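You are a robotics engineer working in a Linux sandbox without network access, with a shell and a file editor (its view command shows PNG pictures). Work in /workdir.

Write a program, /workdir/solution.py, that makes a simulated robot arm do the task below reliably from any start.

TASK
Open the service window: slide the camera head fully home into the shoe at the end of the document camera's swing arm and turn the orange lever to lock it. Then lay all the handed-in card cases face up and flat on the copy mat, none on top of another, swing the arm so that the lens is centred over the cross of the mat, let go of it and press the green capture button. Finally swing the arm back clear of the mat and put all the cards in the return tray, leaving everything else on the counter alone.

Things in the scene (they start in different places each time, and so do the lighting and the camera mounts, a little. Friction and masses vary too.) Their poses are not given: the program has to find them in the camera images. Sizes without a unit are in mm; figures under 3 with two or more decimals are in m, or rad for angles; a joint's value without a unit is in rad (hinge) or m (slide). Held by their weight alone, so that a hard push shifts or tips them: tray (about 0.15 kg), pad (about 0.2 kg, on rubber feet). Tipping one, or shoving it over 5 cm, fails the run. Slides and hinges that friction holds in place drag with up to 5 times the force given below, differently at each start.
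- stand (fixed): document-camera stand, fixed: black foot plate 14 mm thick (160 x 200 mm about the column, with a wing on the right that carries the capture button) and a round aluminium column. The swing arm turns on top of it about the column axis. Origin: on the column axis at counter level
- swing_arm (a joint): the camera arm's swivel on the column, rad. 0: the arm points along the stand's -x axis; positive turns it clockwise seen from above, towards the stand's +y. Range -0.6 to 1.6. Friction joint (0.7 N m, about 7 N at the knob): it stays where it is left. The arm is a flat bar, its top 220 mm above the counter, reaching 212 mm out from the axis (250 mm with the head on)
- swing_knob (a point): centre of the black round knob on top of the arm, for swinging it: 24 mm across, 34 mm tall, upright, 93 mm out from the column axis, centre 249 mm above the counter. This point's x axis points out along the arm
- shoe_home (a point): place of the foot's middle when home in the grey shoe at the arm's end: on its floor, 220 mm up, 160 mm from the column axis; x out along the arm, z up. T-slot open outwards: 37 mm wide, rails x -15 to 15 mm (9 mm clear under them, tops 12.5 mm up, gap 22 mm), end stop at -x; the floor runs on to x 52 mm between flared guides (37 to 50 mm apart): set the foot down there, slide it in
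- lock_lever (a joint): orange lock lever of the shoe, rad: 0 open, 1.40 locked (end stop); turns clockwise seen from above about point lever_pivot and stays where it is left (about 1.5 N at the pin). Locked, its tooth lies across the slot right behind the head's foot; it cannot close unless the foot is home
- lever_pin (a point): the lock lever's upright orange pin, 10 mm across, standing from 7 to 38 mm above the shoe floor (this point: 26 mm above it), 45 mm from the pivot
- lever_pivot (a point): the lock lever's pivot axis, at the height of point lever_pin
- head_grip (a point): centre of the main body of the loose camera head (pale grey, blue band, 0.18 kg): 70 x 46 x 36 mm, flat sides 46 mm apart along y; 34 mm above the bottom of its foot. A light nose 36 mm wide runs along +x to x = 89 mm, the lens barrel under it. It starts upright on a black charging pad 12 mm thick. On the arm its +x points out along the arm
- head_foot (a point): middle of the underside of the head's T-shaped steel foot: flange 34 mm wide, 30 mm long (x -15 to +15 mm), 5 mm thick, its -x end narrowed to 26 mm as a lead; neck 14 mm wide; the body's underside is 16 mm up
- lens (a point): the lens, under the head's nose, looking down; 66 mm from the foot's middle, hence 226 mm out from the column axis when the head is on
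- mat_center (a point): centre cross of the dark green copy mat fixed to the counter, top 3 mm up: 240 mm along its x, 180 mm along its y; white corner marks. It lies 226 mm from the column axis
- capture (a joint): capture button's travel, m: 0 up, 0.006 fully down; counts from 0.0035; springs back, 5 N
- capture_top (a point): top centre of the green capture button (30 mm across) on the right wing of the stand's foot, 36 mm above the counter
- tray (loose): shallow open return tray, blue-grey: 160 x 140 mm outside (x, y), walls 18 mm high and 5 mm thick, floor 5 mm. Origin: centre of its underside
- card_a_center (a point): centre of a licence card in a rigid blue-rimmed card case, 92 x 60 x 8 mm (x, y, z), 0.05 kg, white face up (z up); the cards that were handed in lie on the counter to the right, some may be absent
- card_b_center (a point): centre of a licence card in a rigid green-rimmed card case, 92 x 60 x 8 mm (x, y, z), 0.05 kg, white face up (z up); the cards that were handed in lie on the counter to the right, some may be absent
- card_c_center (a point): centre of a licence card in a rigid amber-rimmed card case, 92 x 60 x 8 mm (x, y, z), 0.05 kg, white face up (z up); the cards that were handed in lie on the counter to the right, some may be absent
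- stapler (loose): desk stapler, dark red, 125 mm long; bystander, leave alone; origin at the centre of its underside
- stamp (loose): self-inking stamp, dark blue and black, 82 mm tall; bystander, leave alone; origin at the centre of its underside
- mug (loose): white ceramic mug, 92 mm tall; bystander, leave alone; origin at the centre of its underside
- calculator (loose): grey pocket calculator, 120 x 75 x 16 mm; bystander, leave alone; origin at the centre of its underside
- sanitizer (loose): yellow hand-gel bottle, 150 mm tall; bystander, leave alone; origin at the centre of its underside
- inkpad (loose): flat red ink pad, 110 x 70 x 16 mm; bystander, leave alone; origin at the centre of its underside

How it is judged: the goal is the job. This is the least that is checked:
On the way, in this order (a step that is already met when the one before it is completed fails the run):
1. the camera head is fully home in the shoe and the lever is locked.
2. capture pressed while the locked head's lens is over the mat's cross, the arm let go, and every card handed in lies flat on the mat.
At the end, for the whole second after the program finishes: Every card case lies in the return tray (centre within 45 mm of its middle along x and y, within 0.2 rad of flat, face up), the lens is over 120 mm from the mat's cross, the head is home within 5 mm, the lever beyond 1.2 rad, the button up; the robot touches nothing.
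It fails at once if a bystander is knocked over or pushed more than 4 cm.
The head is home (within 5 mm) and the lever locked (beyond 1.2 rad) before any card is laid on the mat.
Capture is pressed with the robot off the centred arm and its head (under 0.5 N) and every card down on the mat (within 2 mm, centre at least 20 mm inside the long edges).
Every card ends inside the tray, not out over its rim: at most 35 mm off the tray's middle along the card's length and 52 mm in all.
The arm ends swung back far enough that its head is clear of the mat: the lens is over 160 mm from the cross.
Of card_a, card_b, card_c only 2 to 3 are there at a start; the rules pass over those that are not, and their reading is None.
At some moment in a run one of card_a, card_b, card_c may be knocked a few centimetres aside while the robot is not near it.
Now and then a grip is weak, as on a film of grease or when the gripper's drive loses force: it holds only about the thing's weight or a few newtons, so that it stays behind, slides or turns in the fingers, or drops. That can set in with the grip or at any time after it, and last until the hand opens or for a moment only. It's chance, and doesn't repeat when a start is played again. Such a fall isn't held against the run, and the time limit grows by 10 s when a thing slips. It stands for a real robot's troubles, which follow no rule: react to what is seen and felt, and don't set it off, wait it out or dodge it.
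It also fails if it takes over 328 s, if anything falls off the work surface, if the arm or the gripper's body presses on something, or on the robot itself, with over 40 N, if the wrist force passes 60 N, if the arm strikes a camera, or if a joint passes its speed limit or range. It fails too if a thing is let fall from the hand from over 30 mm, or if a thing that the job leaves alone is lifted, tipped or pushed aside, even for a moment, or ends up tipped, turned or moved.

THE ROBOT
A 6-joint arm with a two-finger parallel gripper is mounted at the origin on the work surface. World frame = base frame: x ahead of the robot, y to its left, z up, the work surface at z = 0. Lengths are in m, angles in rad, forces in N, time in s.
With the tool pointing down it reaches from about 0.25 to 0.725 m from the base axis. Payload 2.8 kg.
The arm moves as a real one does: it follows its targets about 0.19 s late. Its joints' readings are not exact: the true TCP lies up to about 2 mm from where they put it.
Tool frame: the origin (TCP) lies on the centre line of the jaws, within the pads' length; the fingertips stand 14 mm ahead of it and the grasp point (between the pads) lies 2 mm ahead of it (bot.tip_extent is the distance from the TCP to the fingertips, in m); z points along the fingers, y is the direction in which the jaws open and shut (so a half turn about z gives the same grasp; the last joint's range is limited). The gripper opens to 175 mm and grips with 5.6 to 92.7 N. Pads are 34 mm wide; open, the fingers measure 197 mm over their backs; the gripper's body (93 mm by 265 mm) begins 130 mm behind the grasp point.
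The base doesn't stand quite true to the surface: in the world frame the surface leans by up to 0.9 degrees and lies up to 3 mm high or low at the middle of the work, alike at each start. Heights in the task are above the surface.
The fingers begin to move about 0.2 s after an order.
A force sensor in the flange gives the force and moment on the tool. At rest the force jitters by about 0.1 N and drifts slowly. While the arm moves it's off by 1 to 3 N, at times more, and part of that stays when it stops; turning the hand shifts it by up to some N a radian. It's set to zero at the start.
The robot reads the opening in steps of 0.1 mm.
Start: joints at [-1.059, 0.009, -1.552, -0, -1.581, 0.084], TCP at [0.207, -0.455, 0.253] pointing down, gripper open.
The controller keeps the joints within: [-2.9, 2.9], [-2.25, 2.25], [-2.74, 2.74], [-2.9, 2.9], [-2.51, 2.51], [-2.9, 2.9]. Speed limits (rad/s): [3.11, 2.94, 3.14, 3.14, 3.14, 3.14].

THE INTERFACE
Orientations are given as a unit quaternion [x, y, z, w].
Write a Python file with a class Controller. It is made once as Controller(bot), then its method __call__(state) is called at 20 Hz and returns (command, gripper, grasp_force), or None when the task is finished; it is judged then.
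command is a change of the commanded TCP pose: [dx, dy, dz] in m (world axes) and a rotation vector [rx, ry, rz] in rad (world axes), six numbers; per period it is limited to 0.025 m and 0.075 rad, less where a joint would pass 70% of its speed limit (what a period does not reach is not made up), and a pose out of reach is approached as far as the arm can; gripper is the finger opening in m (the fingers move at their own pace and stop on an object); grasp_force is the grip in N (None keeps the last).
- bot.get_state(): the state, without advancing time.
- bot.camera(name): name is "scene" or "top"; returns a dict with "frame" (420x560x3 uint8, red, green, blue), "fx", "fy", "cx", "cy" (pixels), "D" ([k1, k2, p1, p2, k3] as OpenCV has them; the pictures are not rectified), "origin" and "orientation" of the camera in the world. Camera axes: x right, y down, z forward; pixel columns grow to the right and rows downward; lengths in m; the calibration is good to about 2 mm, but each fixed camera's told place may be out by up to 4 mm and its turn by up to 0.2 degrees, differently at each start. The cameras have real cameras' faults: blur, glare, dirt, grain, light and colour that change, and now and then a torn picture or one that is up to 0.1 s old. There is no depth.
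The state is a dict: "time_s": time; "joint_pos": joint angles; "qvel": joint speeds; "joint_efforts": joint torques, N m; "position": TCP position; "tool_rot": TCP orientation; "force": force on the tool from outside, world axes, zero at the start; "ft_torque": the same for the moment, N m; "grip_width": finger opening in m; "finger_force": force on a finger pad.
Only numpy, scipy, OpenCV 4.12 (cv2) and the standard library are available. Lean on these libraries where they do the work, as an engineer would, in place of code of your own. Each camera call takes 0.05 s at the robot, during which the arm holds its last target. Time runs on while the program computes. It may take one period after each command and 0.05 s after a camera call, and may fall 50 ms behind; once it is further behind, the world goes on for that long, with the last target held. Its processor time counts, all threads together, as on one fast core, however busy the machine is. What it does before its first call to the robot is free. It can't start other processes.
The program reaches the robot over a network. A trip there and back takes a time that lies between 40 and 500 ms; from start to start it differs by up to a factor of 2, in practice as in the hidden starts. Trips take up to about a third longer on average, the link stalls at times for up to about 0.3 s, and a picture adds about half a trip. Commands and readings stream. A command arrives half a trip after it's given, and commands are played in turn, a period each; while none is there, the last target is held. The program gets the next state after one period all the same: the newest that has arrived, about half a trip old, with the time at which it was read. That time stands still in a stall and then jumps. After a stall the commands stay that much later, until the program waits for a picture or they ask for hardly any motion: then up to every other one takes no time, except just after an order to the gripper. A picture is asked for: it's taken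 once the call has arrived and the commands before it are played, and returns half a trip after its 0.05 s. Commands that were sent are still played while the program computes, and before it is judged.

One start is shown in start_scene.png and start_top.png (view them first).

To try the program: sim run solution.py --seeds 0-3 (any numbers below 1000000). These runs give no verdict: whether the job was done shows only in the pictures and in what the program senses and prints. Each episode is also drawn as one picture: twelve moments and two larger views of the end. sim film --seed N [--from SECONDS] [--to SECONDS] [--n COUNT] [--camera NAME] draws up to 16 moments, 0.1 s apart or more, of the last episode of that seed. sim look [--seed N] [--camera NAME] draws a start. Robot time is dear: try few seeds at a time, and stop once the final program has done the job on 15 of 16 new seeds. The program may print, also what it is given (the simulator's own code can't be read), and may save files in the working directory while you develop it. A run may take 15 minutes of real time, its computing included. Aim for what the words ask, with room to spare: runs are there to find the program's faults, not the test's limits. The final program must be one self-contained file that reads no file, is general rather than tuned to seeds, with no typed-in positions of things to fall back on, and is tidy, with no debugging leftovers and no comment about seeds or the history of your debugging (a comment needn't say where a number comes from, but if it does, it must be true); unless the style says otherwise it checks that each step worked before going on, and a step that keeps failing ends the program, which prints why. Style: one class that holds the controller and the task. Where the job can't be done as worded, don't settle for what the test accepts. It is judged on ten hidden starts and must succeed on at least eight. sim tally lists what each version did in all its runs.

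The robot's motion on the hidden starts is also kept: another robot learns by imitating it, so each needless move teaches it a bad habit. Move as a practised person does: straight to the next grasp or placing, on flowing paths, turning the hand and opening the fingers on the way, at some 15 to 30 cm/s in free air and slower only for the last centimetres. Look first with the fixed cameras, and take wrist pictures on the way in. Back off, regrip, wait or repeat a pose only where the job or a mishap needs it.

View /workdir/start_scene.png

View /workdir/start_top.png

```bash
cd /workdir; ls -la; sim --help; sim run --help; sim look --help; sim film --help; nproc; python3 -c "import cv2,scipy,numpy;print(cv2.__version__,scipy.__version__,numpy.__version__)"; python3 -c "import matplotlib"
```

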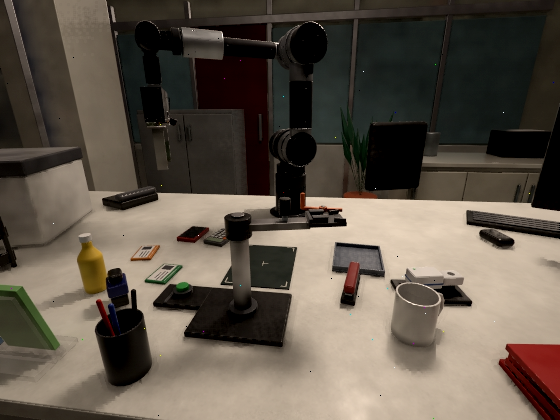

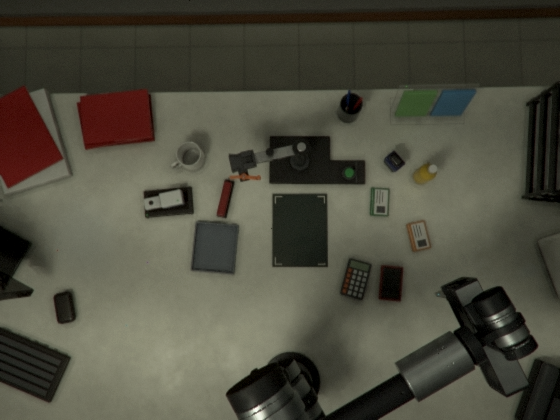

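```text
total 572
drwxr-xr-x  3 agent agent   4096 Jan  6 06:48 .
drwxr-xr-x 23 root  root    4096 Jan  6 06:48 ..
drwxr-xr-x  2 agent agent   4096 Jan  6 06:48 pics
-rw-r--r--  1 agent agent 273339 Jan  1  1970 start_scene.png
-rw-r--r--  1 agent agent 298109 Jan  1  1970 start_top.png
usage: sim [-h] {run,look,film,tally} ...

positional arguments:
  {run,look,film,tally}

options:
  -h, --help            show this help message and exit
usage: sim run [-h] [--seeds SEEDS] [--film] program

positional arguments:
  program

options:
  -h, --help     show this help message and exit
  --seeds SEEDS
  --film
usage: sim look [-h] [--seed SEED] [--camera CAMERA]

options:
  -h, --help       show this help message and exit
  --seed SEED
  --camera CAMERA
usage: sim film [-h] [--seed SEED] [--from START] [--to STOP] [--n N]
                [--camera CAMERA]

options:
  -h, --help       show this help message and exit
  --seed SEED
  --from START
  --to STOP
  --n N
  --camera CAMERA
4
4.12.0 1.16.1 2.3.5
Traceback (most recent call last):
  File "<string>", line 1, in <module>
    import matplotlib
ModuleNotFoundError: No module named 'matplotlib'
```

```bash
cd /workdir; mkdir -p data; cat > grab.py <<'E'
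import numpy as np, pickle, time, os
class Controller:
    def __init__(s, bot):
        s.bot=bot
    def __call__(s, st):
        d={'st':st,'tip':s.bot.tip_extent}
        print(st, dir(s.bot))
        for n in ('top','scene'):
            d[n]=[]
            for i in range(6):
                d[n].append(s.bot.camera(n))
            print(n,{k:v for k,v in d[n][0].items() if k!='frame'}, s.bot.get_state()['time_s'])
        k=len(os.listdir('data'))
        pickle.dump(d,open('data/g_%s_%d.pkl'%(str(abs(d['top'][0]['origin'][0]))[2:8],os.getpid()),'wb'))
        return None
E
sim run grab.py --seeds 0-3; ls data pics
```

```text
seed 0: ran (2.72 s)
  peaks (forces smoothed over 0.04 s; joint_speed as a share of its limit): {'wrist_N': 0.03, 'joint_speed': 0.0}
  printed:
    {'time_s': 0.0, 'joint_pos': array([-1.05941109e+00,  8.91289115e-03, -1.55298138e+00,  1.15081829e-04,
           -1.58090232e+00,  8.35723530e-02]), 'qvel': array([ 0.00155233, -0.00080449, -0.00335323, -0.00130696, -0.00225883,
           -0.00031713]), 'joint_efforts': array([ 4.90587352e-02, -3.34292819e+01,  2.56698650e+01, -1.20086055e+00,
            1.36401097e-02,  1.51385481e-03]), 'position': array([ 0.20730137, -0.45464252,  0.25191957]), 'tool_rot': array([ 8.41095199e-01, -5.40886773e-01, -5.04750895e-04, -3.33020079e-04]), 'force': array([0., 0., 0.]), 'ft_torque': array([-4.31535742e-05, -6.07184576e-04,  3.67292265e-04]), 'finger_force': 0.0, 'grip_width': 0.174885} ['PlanningError', '__class__', '__delattr__', '__dict__', '__dir__', '__doc__', '__eq__', '__format__', '__ge__', '__getattribute__', '__getstate__', '__gt__', '__hash__', '__init__', '__init_subclass__', '__le__', '__lt__', '__module__', '__ne__', '__new__', '__reduce__', '__reduce_ex__', '__repr__', '__setattr__', '__sizeof__', '__str__', '__subclasshook__', '__weakref__', 'camera', 'get_state', 'tip_extent']
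    top {'fx': 535.85, 'fy': 535.85, 'cx': 279.5, 'cy': 207.28333333333333, 'D': array([0.0297, 0.    , 0.    , 0.    , 0.    ]), 'origin': array([0.39598024, 0.00358012, 1.75289961]), 'orientation': array([-0.70439745,  0.70864351, -0.02809392,  0.0293145 ])} 0.7083
    scene {'fx': 290.6166666666667, 'fy': 290.6166666666667, 'cx': 279.5, 'cy': 209.5, 'D': array([0.0016, 0.    , 0.    , 0.    , 0.    ]), 'origin': array([1.2065053 , 0.10785729, 0.43939253]), 'orientation': array([ 0.54583005,  0.62653668, -0.4155662 , -0.36990011])} 1.4
seed 1: ran (2.66 s)
  peaks (forces smoothed over 0.04 s; joint_speed as a share of its limit): {'wrist_N': 0.03, 'joint_speed': 0.0}
  printed:
    {'time_s': 0.0, 'joint_pos': array([-1.05939826e+00,  8.92465777e-03, -1.55299928e+00,  1.02301680e-04,
           -1.58089869e+00,  8.36063137e-02]), 'qvel': array([-0.00064947,  0.00074762, -0.00288363, -0.00011433,  0.0038681 ,
            0.00246103]), 'joint_efforts': array([ 4.98525959e-02, -3.34340824e+01,  2.56716768e+01, -1.20031689e+00,
            1.76854470e-02,  3.45859629e-03]), 'position': array([ 0.20729991, -0.45463711,  0.25190549]), 'tool_rot': array([ 8.41089447e-01, -5.40895703e-01, -5.19257170e-04, -3.33468636e-04]), 'force': array([0., 0., 0.]), 'ft_torque': array([0.00703761, 0.00469147, 0.00265185]), 'finger_force': 0.0, 'grip_width': 0.174885} ['PlanningError', '__class__', '__delattr__', '__dict__', '__dir__', '__doc__', '__eq__', '__format__', '__ge__', '__getattribute__', '__getstate__', '__gt__', '__hash__', '__init__', '__init_subclass__', '__le__', '__lt__', '__module__', '__ne__', '__new__', '__reduce__', '__reduce_ex__', '__repr__', '__setattr__', '__sizeof__', '__str__', '__subclasshook__', '__weakref__', 'camera', 'get_state', 'tip_extent']
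    top {'fx': 535.85, 'fy': 535.85, 'cx': 279.5, 'cy': 207.28333333333333, 'D': array([0.0297, 0.    , 0.    , 0.    , 0.    ]), 'origin': array([0.38018055, 0.01300592, 1.77631156]), 'orientation': array([-0.69907895,  0.71372833, -0.0293935 ,  0.03188289])} 0.6667
    scene {'fx': 290.6166666666667, 'fy': 290.6166666666667, 'cx': 279.5, 'cy': 209.5, 'D': array([0.0016, 0.    , 0.    , 0.    , 0.    ]), 'origin': array([1.20865995, 0.08371223, 0.4044045 ]), 'orientation': array([ 0.55174302,  0.60554205, -0.41969357, -0.39083982])} 1.3333
seed 2: ran (2.68 s)
  peaks (forces smoothed over 0.04 s; joint_speed as a share of its limit): {'wrist_N': 0.03, 'joint_speed': 0.0}
  printed:
    {'time_s': 0.0, 'joint_pos': array([-1.05938097e+00,  8.92509724e-03, -1.55299103e+00,  1.13884526e-04,
           -1.58091266e+00,  8.36166143e-02]), 'qvel': array([-0.00104652, -0.0012403 ,  0.00186004,  0.00116697,  0.00232531,
           -0.00265833]), 'joint_efforts': array([ 4.90718864e-02, -3.34373093e+01,  2.56697219e+01, -1.20093353e+00,
            1.39722862e-02, -2.58748130e-03]), 'position': array([ 0.20731061, -0.4546293 ,  0.25190878]), 'tool_rot': array([ 8.41091363e-01, -5.40892719e-01, -5.19263629e-04, -3.40018531e-04]), 'force': array([0., 0., 0.]), 'ft_torque': array([-0.00010804,  0.00102241,  0.00077099]), 'finger_force': 0.0, 'grip_width': 0.174885} ['PlanningError', '__class__', '__delattr__', '__dict__', '__dir__', '__doc__', '__eq__', '__format__', '__ge__', '__getattribute__', '__getstate__', '__gt__', '__hash__', '__init__', '__init_subclass__', '__le__', '__lt__', '__module__', '__ne__', '__new__', '__reduce__', '__reduce_ex__', '__repr__', '__setattr__', '__sizeof__', '__str__', '__subclasshook__', '__weakref__', 'camera', 'get_state', 'tip_extent']
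    top {'fx': 535.85, 'fy': 535.85, 'cx': 279.5, 'cy': 207.28333333333333, 'D': array([0.0297, 0.    , 0.    , 0.    , 0.    ]), 'origin': array([0.38971824, 0.03042235, 1.78096106]), 'orientation': array([ 0.71113086, -0.70175974,  0.03526297, -0.02413891])} 0.6667
    scene {'fx': 290.6166666666667, 'fy': 290.6166666666667, 'cx': 279.5, 'cy': 209.5, 'D': array([0.0016, 0.    , 0.    , 0.    , 0.    ]), 'origin': array([1.22578708, 0.11383112, 0.42614158]), 'orientation': array([ 0.5442773 ,  0.62179343, -0.43187564, -0.36141192])} 1.3583
seed 3: ran (2.82 s)
  peaks (forces smoothed over 0.04 s; joint_speed as a share of its limit): {'wrist_N': 0.03, 'joint_speed': 0.0}
  printed:
    {'time_s': 0.0, 'joint_pos': array([-1.05939343e+00,  8.92278704e-03, -1.55300385e+00,  1.12425427e-04,
           -1.58088141e+00,  8.35995485e-02]), 'qvel': array([-0.00157088,  0.0017772 ,  0.00018374,  0.00180078, -0.00023296,
           -0.00191062]), 'joint_efforts': array([ 4.60079073e-02, -3.34427309e+01,  2.56688972e+01, -1.19682646e+00,
            1.56997849e-02, -4.75454873e-04]), 'position': array([ 0.20730806, -0.4546386 ,  0.25190364]), 'tool_rot': array([ 8.41092612e-01, -5.40890789e-01, -5.10442490e-04, -3.34521702e-04]), 'force': array([0., 0., 0.]), 'ft_torque': array([-0.00554032,  0.00086777,  0.00422353]), 'finger_force': 0.0, 'grip_width': 0.174885} ['PlanningError', '__class__', '__delattr__', '__dict__', '__dir__', '__doc__', '__eq__', '__format__', '__ge__', '__getattribute__', '__getstate__', '__gt__', '__hash__', '__init__', '__init_subclass__', '__le__', '__lt__', '__module__', '__ne__', '__new__', '__reduce__', '__reduce_ex__', '__repr__', '__setattr__', '__sizeof__', '__str__', '__subclasshook__', '__weakref__', 'camera', 'get_state', 'tip_extent']
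    top {'fx': 535.85, 'fy': 535.85, 'cx': 279.5, 'cy': 207.28333333333333, 'D': array([0.0297, 0.    , 0.    , 0.    , 0.    ]), 'origin': array([0.40402722, 0.01430204, 1.7799463 ]), 'orientation': array([ 0.71482145, -0.69857636,  0.01885156, -0.02580672])} 0.7417
    scene {'fx': 290.6166666666667, 'fy': 290.6166666666667, 'cx': 279.5, 'cy': 209.5, 'D': array([0.0016, 0.    , 0.    , 0.    , 0.    ]), 'origin': array([1.22496933, 0.09654533, 0.42814304]), 'orientation': array([ 0.5483792 ,  0.62049269, -0.42125346, -0.36988456])} 1.4917
4 run
data:
g_380180_874.pkl
g_389718_876.pkl
g_395980_873.pkl
g_404027_878.pkl

pics:
```

```bash
cd /workdir; cat > lib.py <<'E'
import numpy as np, pickle, glob, cv2
from scipy.spatial.transform import Rotation as R
def load():
    fs=sorted(glob.glob('data/g_*.pkl'),key=lambda f:__import__('os').path.getmtime(f))
    return [pickle.load(open(f,'rb')) for f in fs]
def med(L): return np.median(np.stack([c['frame'] for c in L]),0).astype(np.float32)
def show(im,fn,box=None,s=4,g=0.7):
    if box: im=im[box[1]:box[3],box[0]:box[2]]
    im=(255*(np.clip(im,0,255)/255.)**g).astype(np.uint8)
    im=cv2.resize(im,None,fx=s,fy=s,interpolation=cv2.INTER_CUBIC)
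    if fn: cv2.imwrite(fn,im[...,::-1])
    return im
E
mv data/g_395980_873.pkl data/s0.pkl; mv data/g_380180_874.pkl data/s1.pkl; mv data/g_389718_876.pkl data/s2.pkl; mv data/g_404027_878.pkl data/s3.pkl
python3 -c "
from lib import *
for i in range(4):
    d=pickle.load(open(f'data/s{i}.pkl','rb'))
    show(med(d['top']),f'pics/t{i}.png',(120,100,460,320),4)
    show(med(d['scene']),f'pics/s{i}.png',(110,170,500,370),4)
print(d['tip'])
"
```

View /workdir/pics/t0.png

View /workdir/pics/s0.png

View /workdir/pics/t1.png

View /workdir/pics/s1.png

```text
0.014
```

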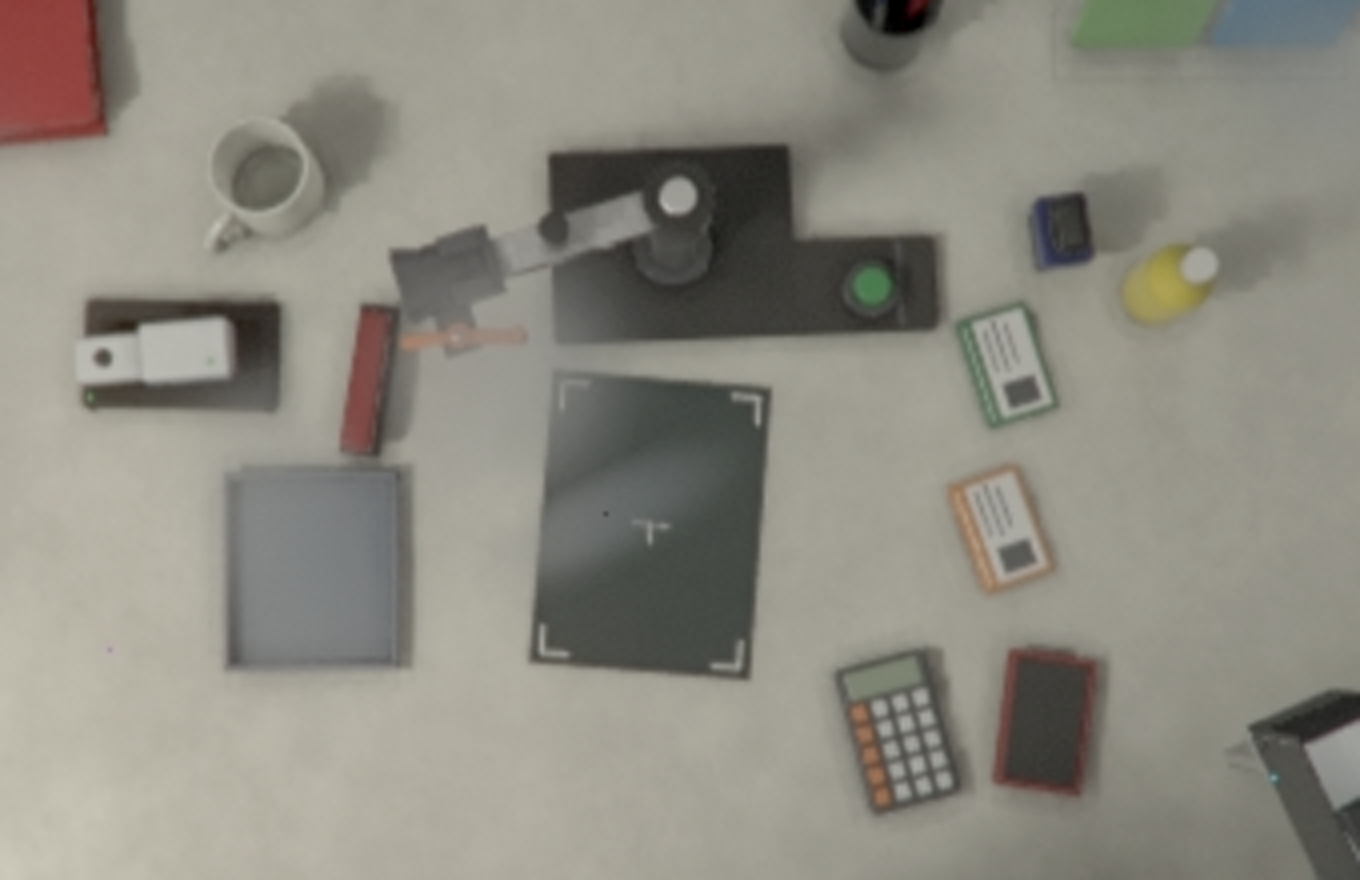

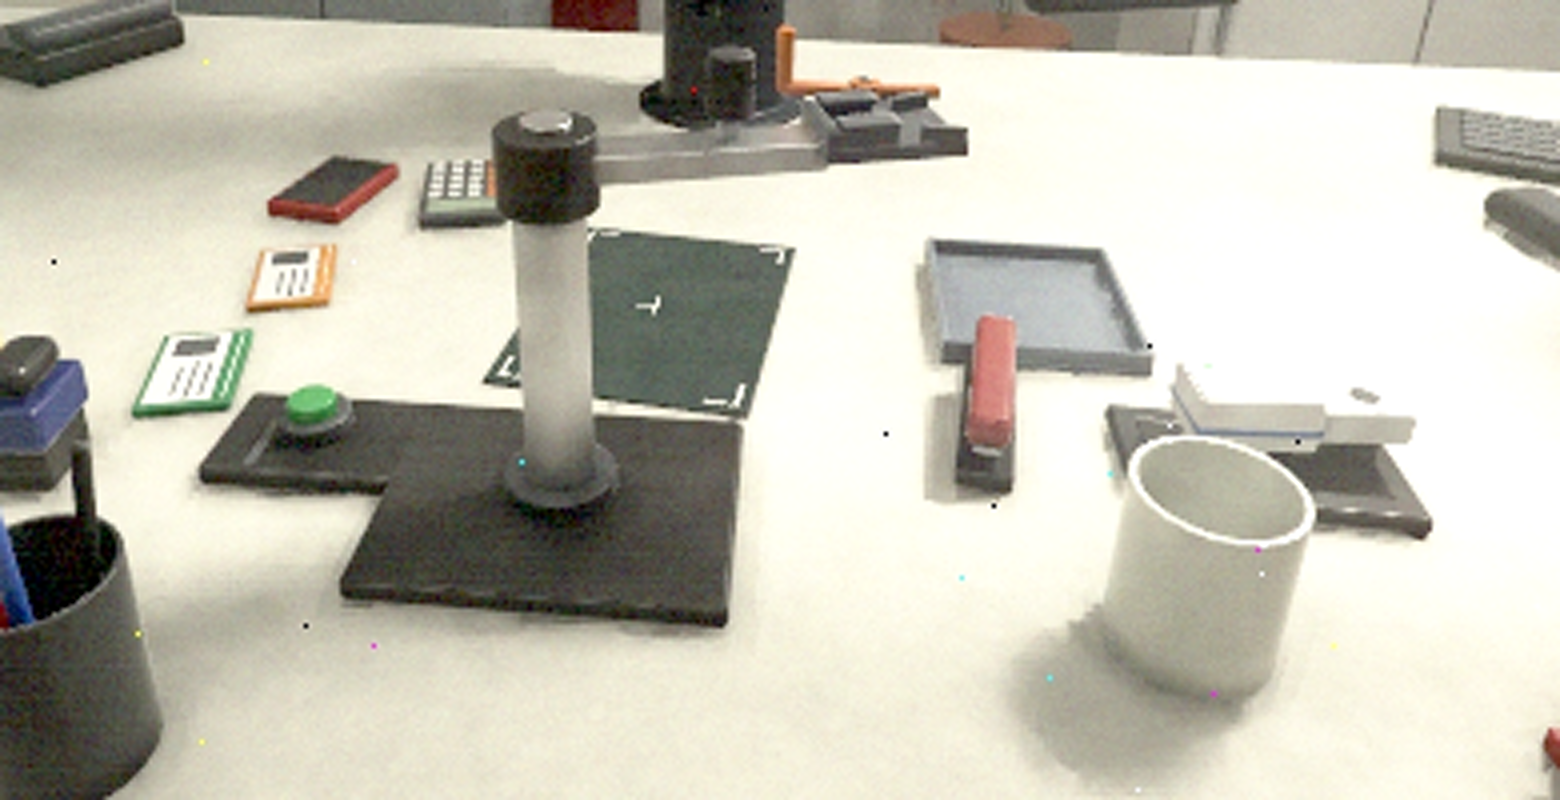

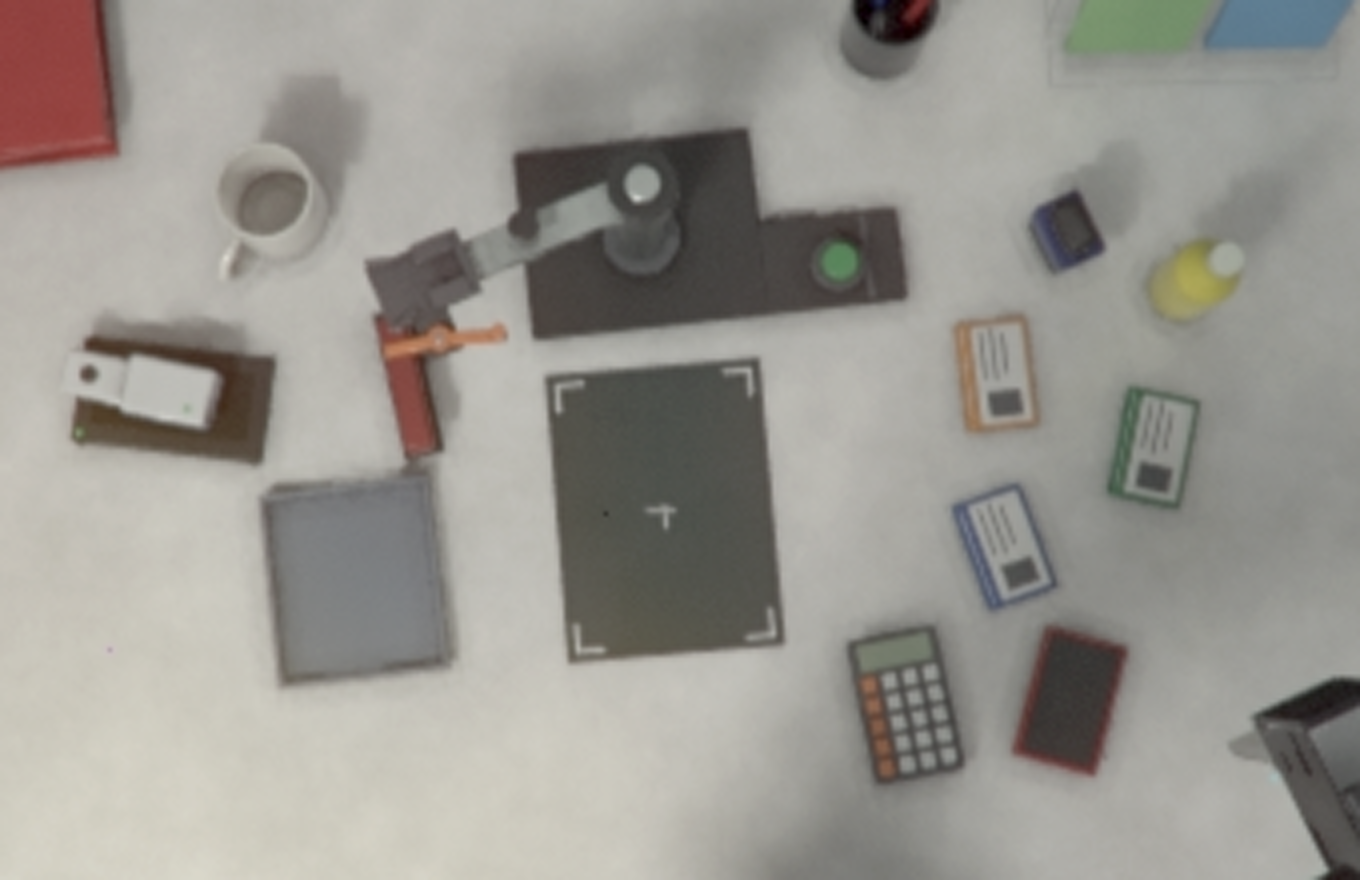

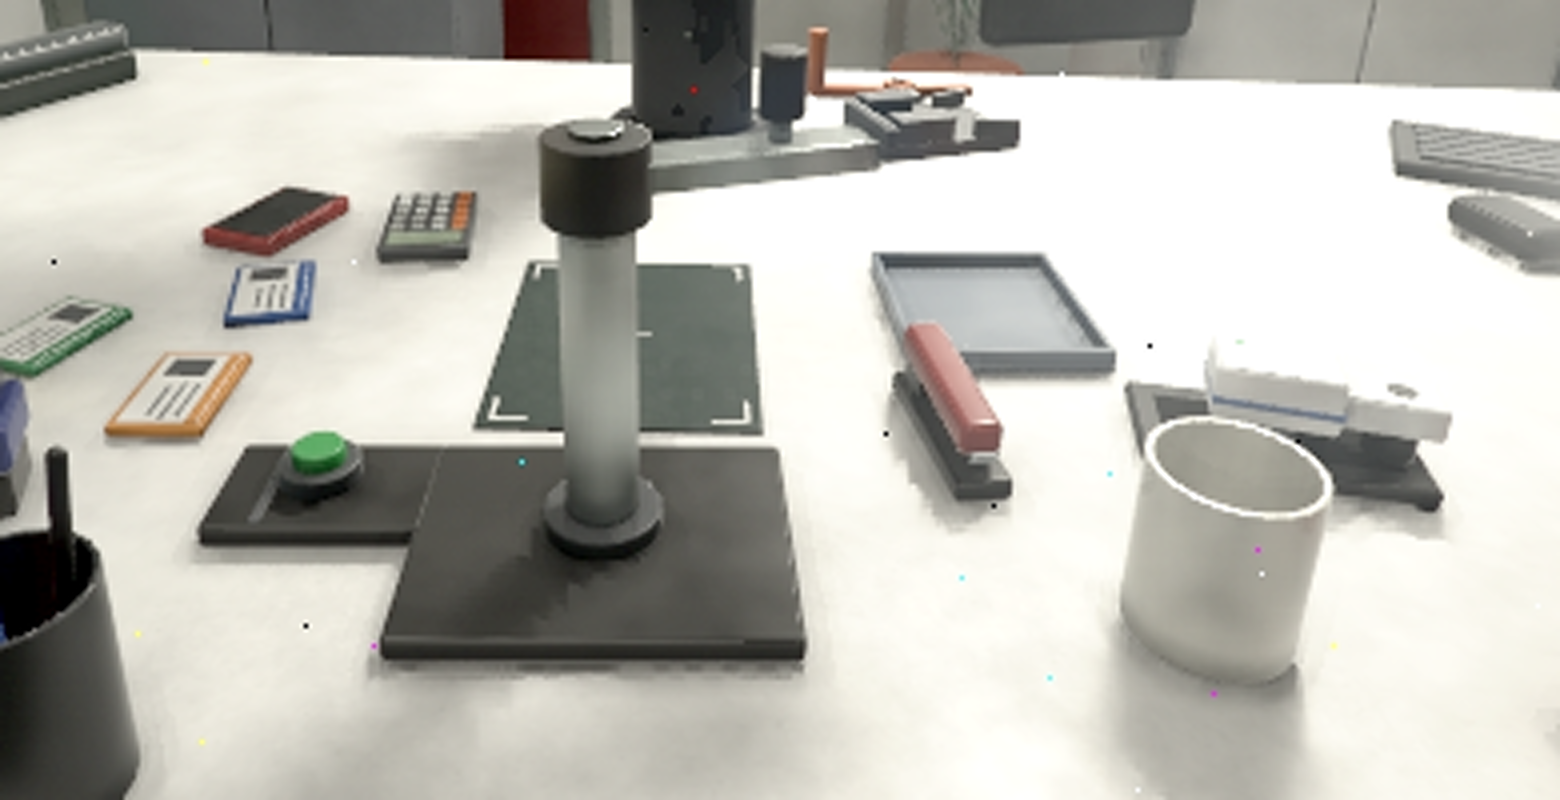

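```bash
cd /workdir; cat > grab.py <<'E'
import numpy as np, pickle, time, os
class Controller:
    def __init__(s, bot):
        s.bot=bot
    def __call__(s, st):
        d={'st':st,'top':[],'scene':[]}
        for i in range(5):
            for n in ('top','scene'):
                d[n].append(s.bot.camera(n))
        pickle.dump(d,open('data/new.pkl','wb'))
        return None
E
for i in 4 5 6 7 8 9 10 11 12 13 14 15; do sim run grab.py --seeds $i | head -1; mv data/new.pkl data/s$i.pkl; done
python3 -c "
from lib import *
T=[];S=[]
for i in range(16):
    d=pickle.load(open(f'data/s{i}.pkl','rb'))
    T.append(show(d['top'][0]['frame'],None,(110,100,470,320),1.4,1))
    S.append(show(d['scene'][0]['frame'],None,(100,150,500,370),1.25,1))
for L,n in((T,'T'),(S,'S')):
    cv2.imwrite(f'pics/{n}.png',np.vstack([np.hstack(L[i:i+4]) for i in range(0,16,4)])[...,::-1])
"; sim look --seed 1; sim look --seed 1 --camera foo; ls pics
```

View /workdir/pics/T.png

View /workdir/pics/S.png

```text
seed 4: ran (2.45 s)
seed 5: ran (2.78 s)
seed 6: ran (2.8 s)
seed 7: ran (2.48 s)
seed 8: ran (2.63 s)
seed 9: ran (2.5 s)
seed 10: ran (2.65 s)
seed 11: ran (2.43 s)
seed 12: ran (2.43 s)
seed 13: ran (2.53 s)
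seed 14: ran (2.43 s)
seed 15: ran (2.58 s)
picture: /workdir/pics/look_1.png
S.png
T.png
look_1.png
s0.png
s1.png
s2.png
s3.png
t0.png
t1.png
t2.png
t3.png
refused: cameras: scene, top
```

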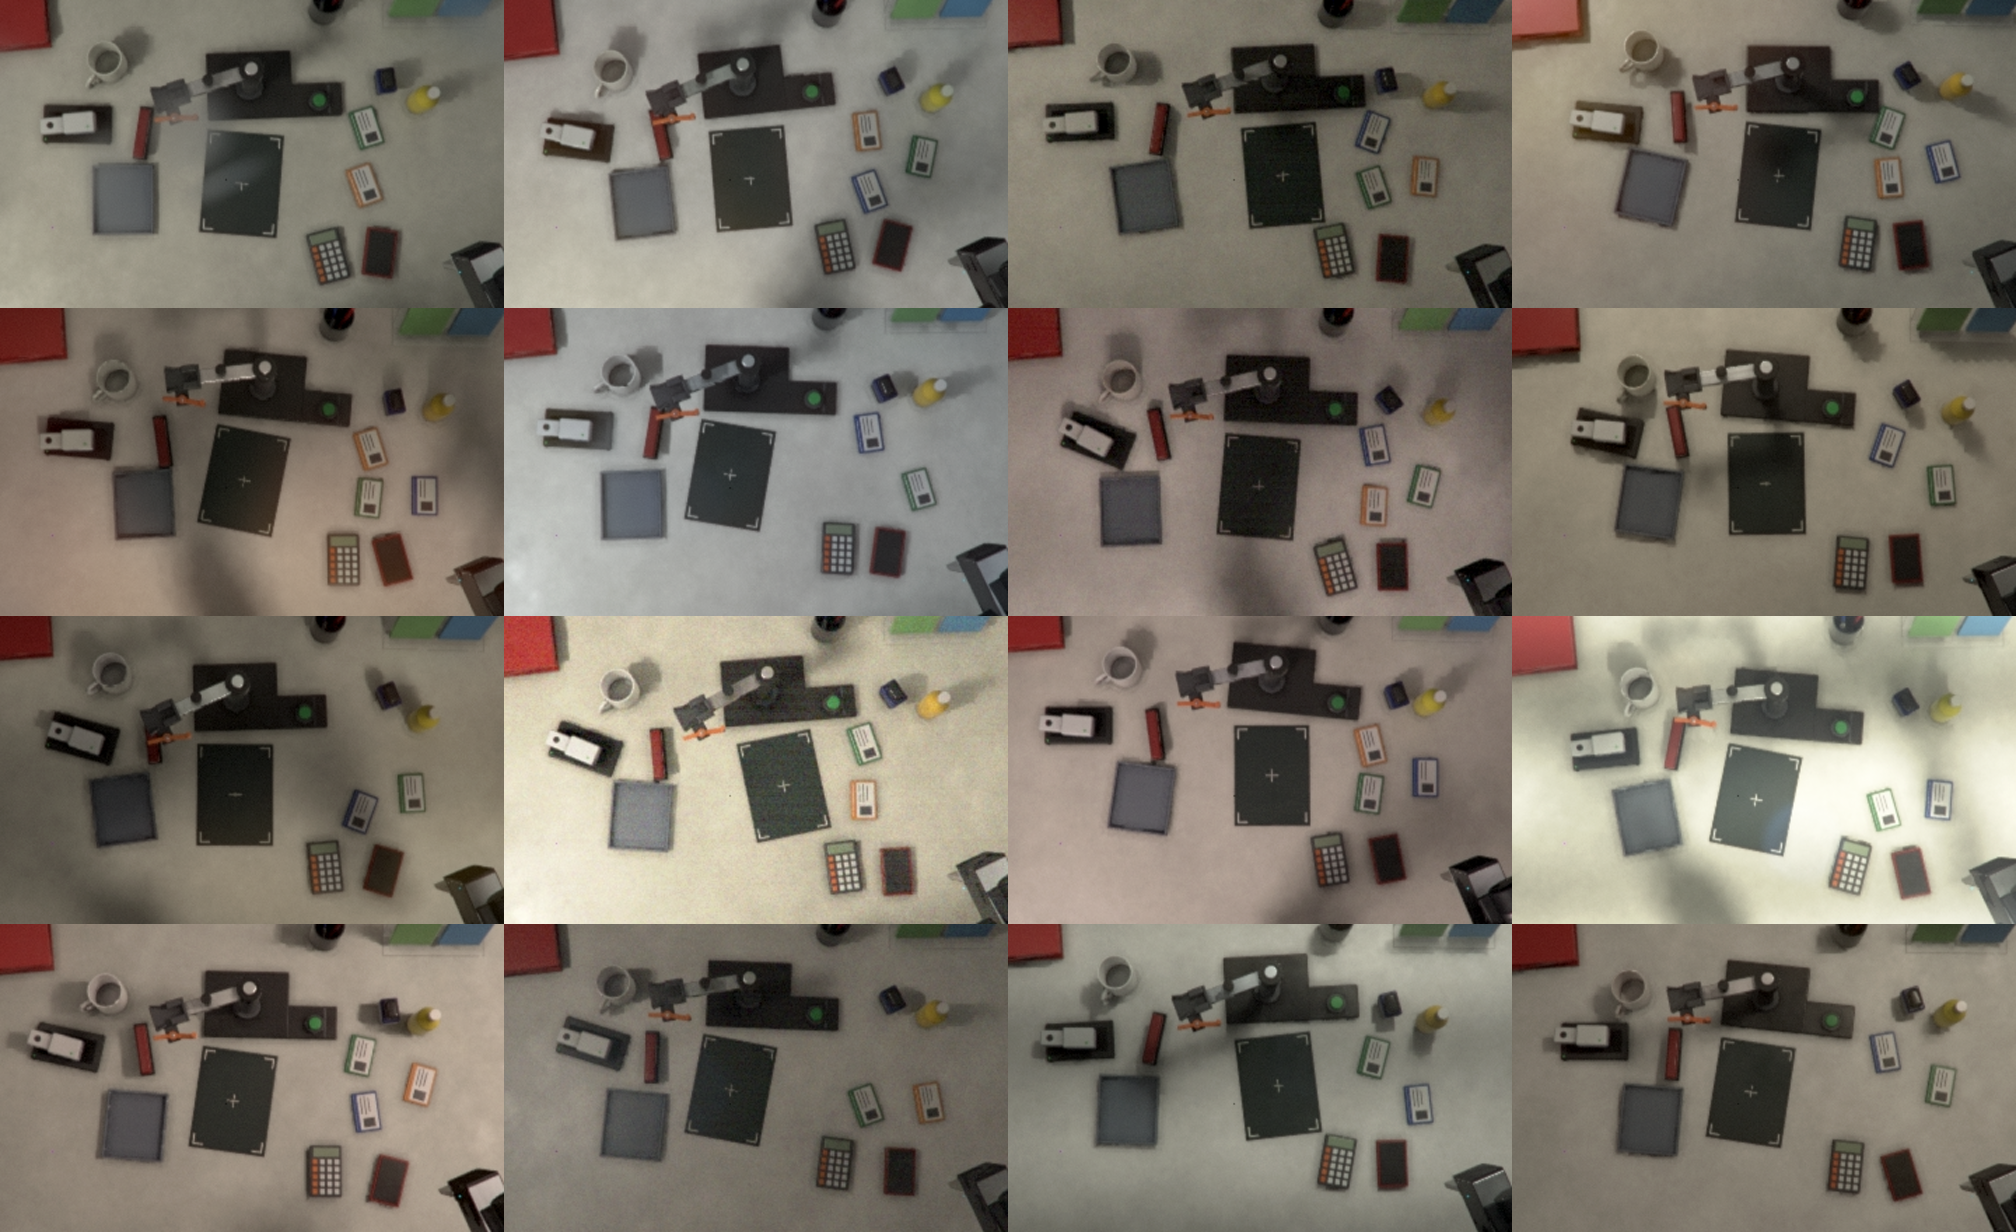

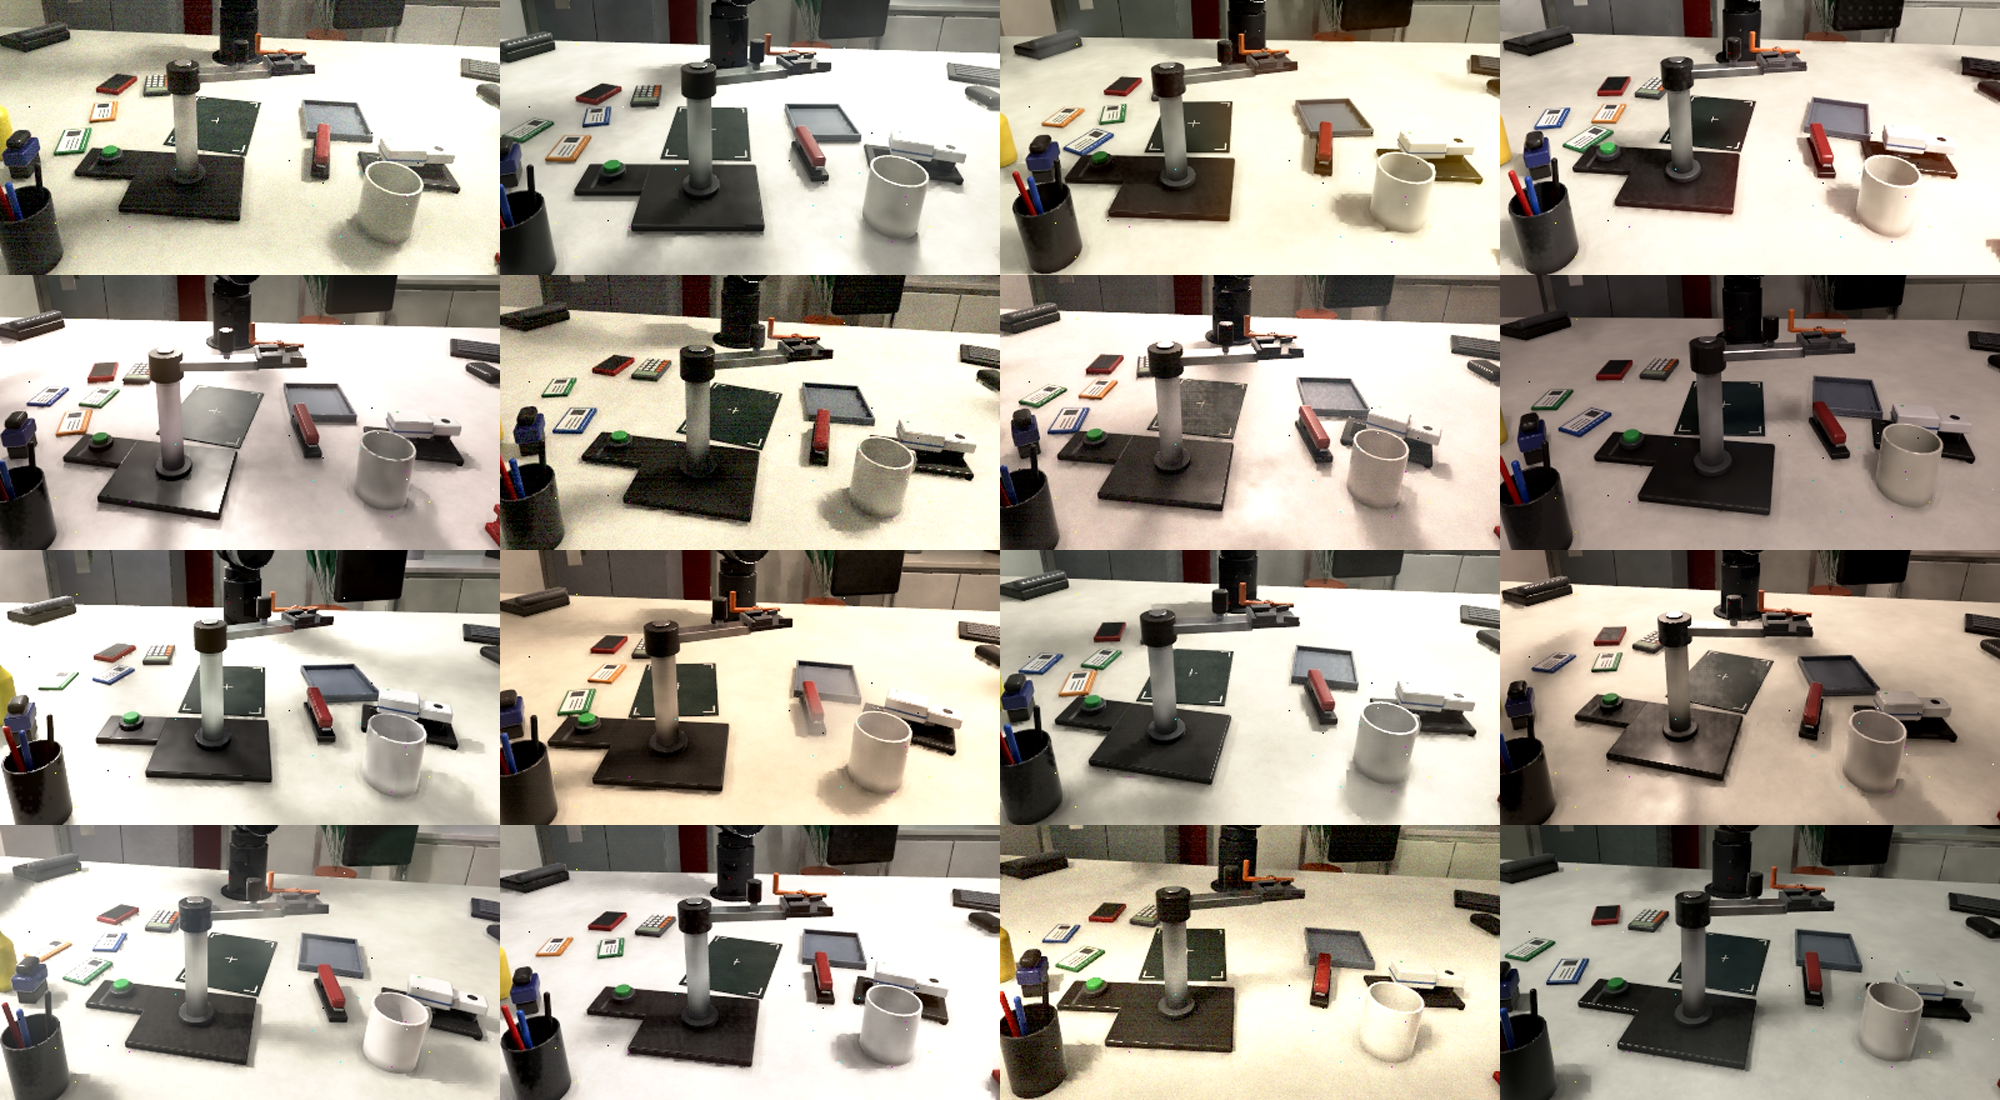

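```bash
cd /workdir; cat >> lib.py <<'E'
def proj(c,P):
    Rm=R.from_quat(c['orientation']).as_matrix()
    q=(P-c['origin'])@Rm
    x=q[...,:2]/q[...,2:]
    x=x*(1+c['D'][0]*(x**2).sum(-1,keepdims=True))
    return x*[c['fx'],c['fy']]+[c['cx'],c['cy']]
def rect(c,im,z,x0,x1,y0,y1,res):
    X,Y=np.meshgrid(np.arange(x1,x0,-res),np.arange(y1,y0,-res),indexing='ij')
    uv=proj(c,np.stack([X,Y,X*0+z],-1)).astype(np.float32)
    return cv2.remap(im,uv[...,0],uv[...,1],cv2.INTER_CUBIC)
def D(i): return pickle.load(open(f'data/s{i}.pkl','rb'))
E
python3 -c "
from lib import *
d=D(3)
im=show(rect(d['top'][0],med(d['top']),0.01,0.15,0.9,-0.6,0.6,0.001),None,s=1)
for x in range(0,750,50): cv2.line(im,(0,x),(1200,x),(255,255,0),1); cv2.putText(im,'%d'%(900-x),(0,x),0,.4,(255,0,0))
for y in range(0,1200,50): cv2.line(im,(y,0),(y,750),(255,255,0),1); cv2.putText(im,'%d'%(600-y),(y,12),0,.4,(255,0,0))
cv2.imwrite('pics/a.png',im[...,::-1])
show(med(d['scene']),'pics/b.png',(60,0,360,220),5)
"
```

View /workdir/pics/a.png

View /workdir/pics/b.png

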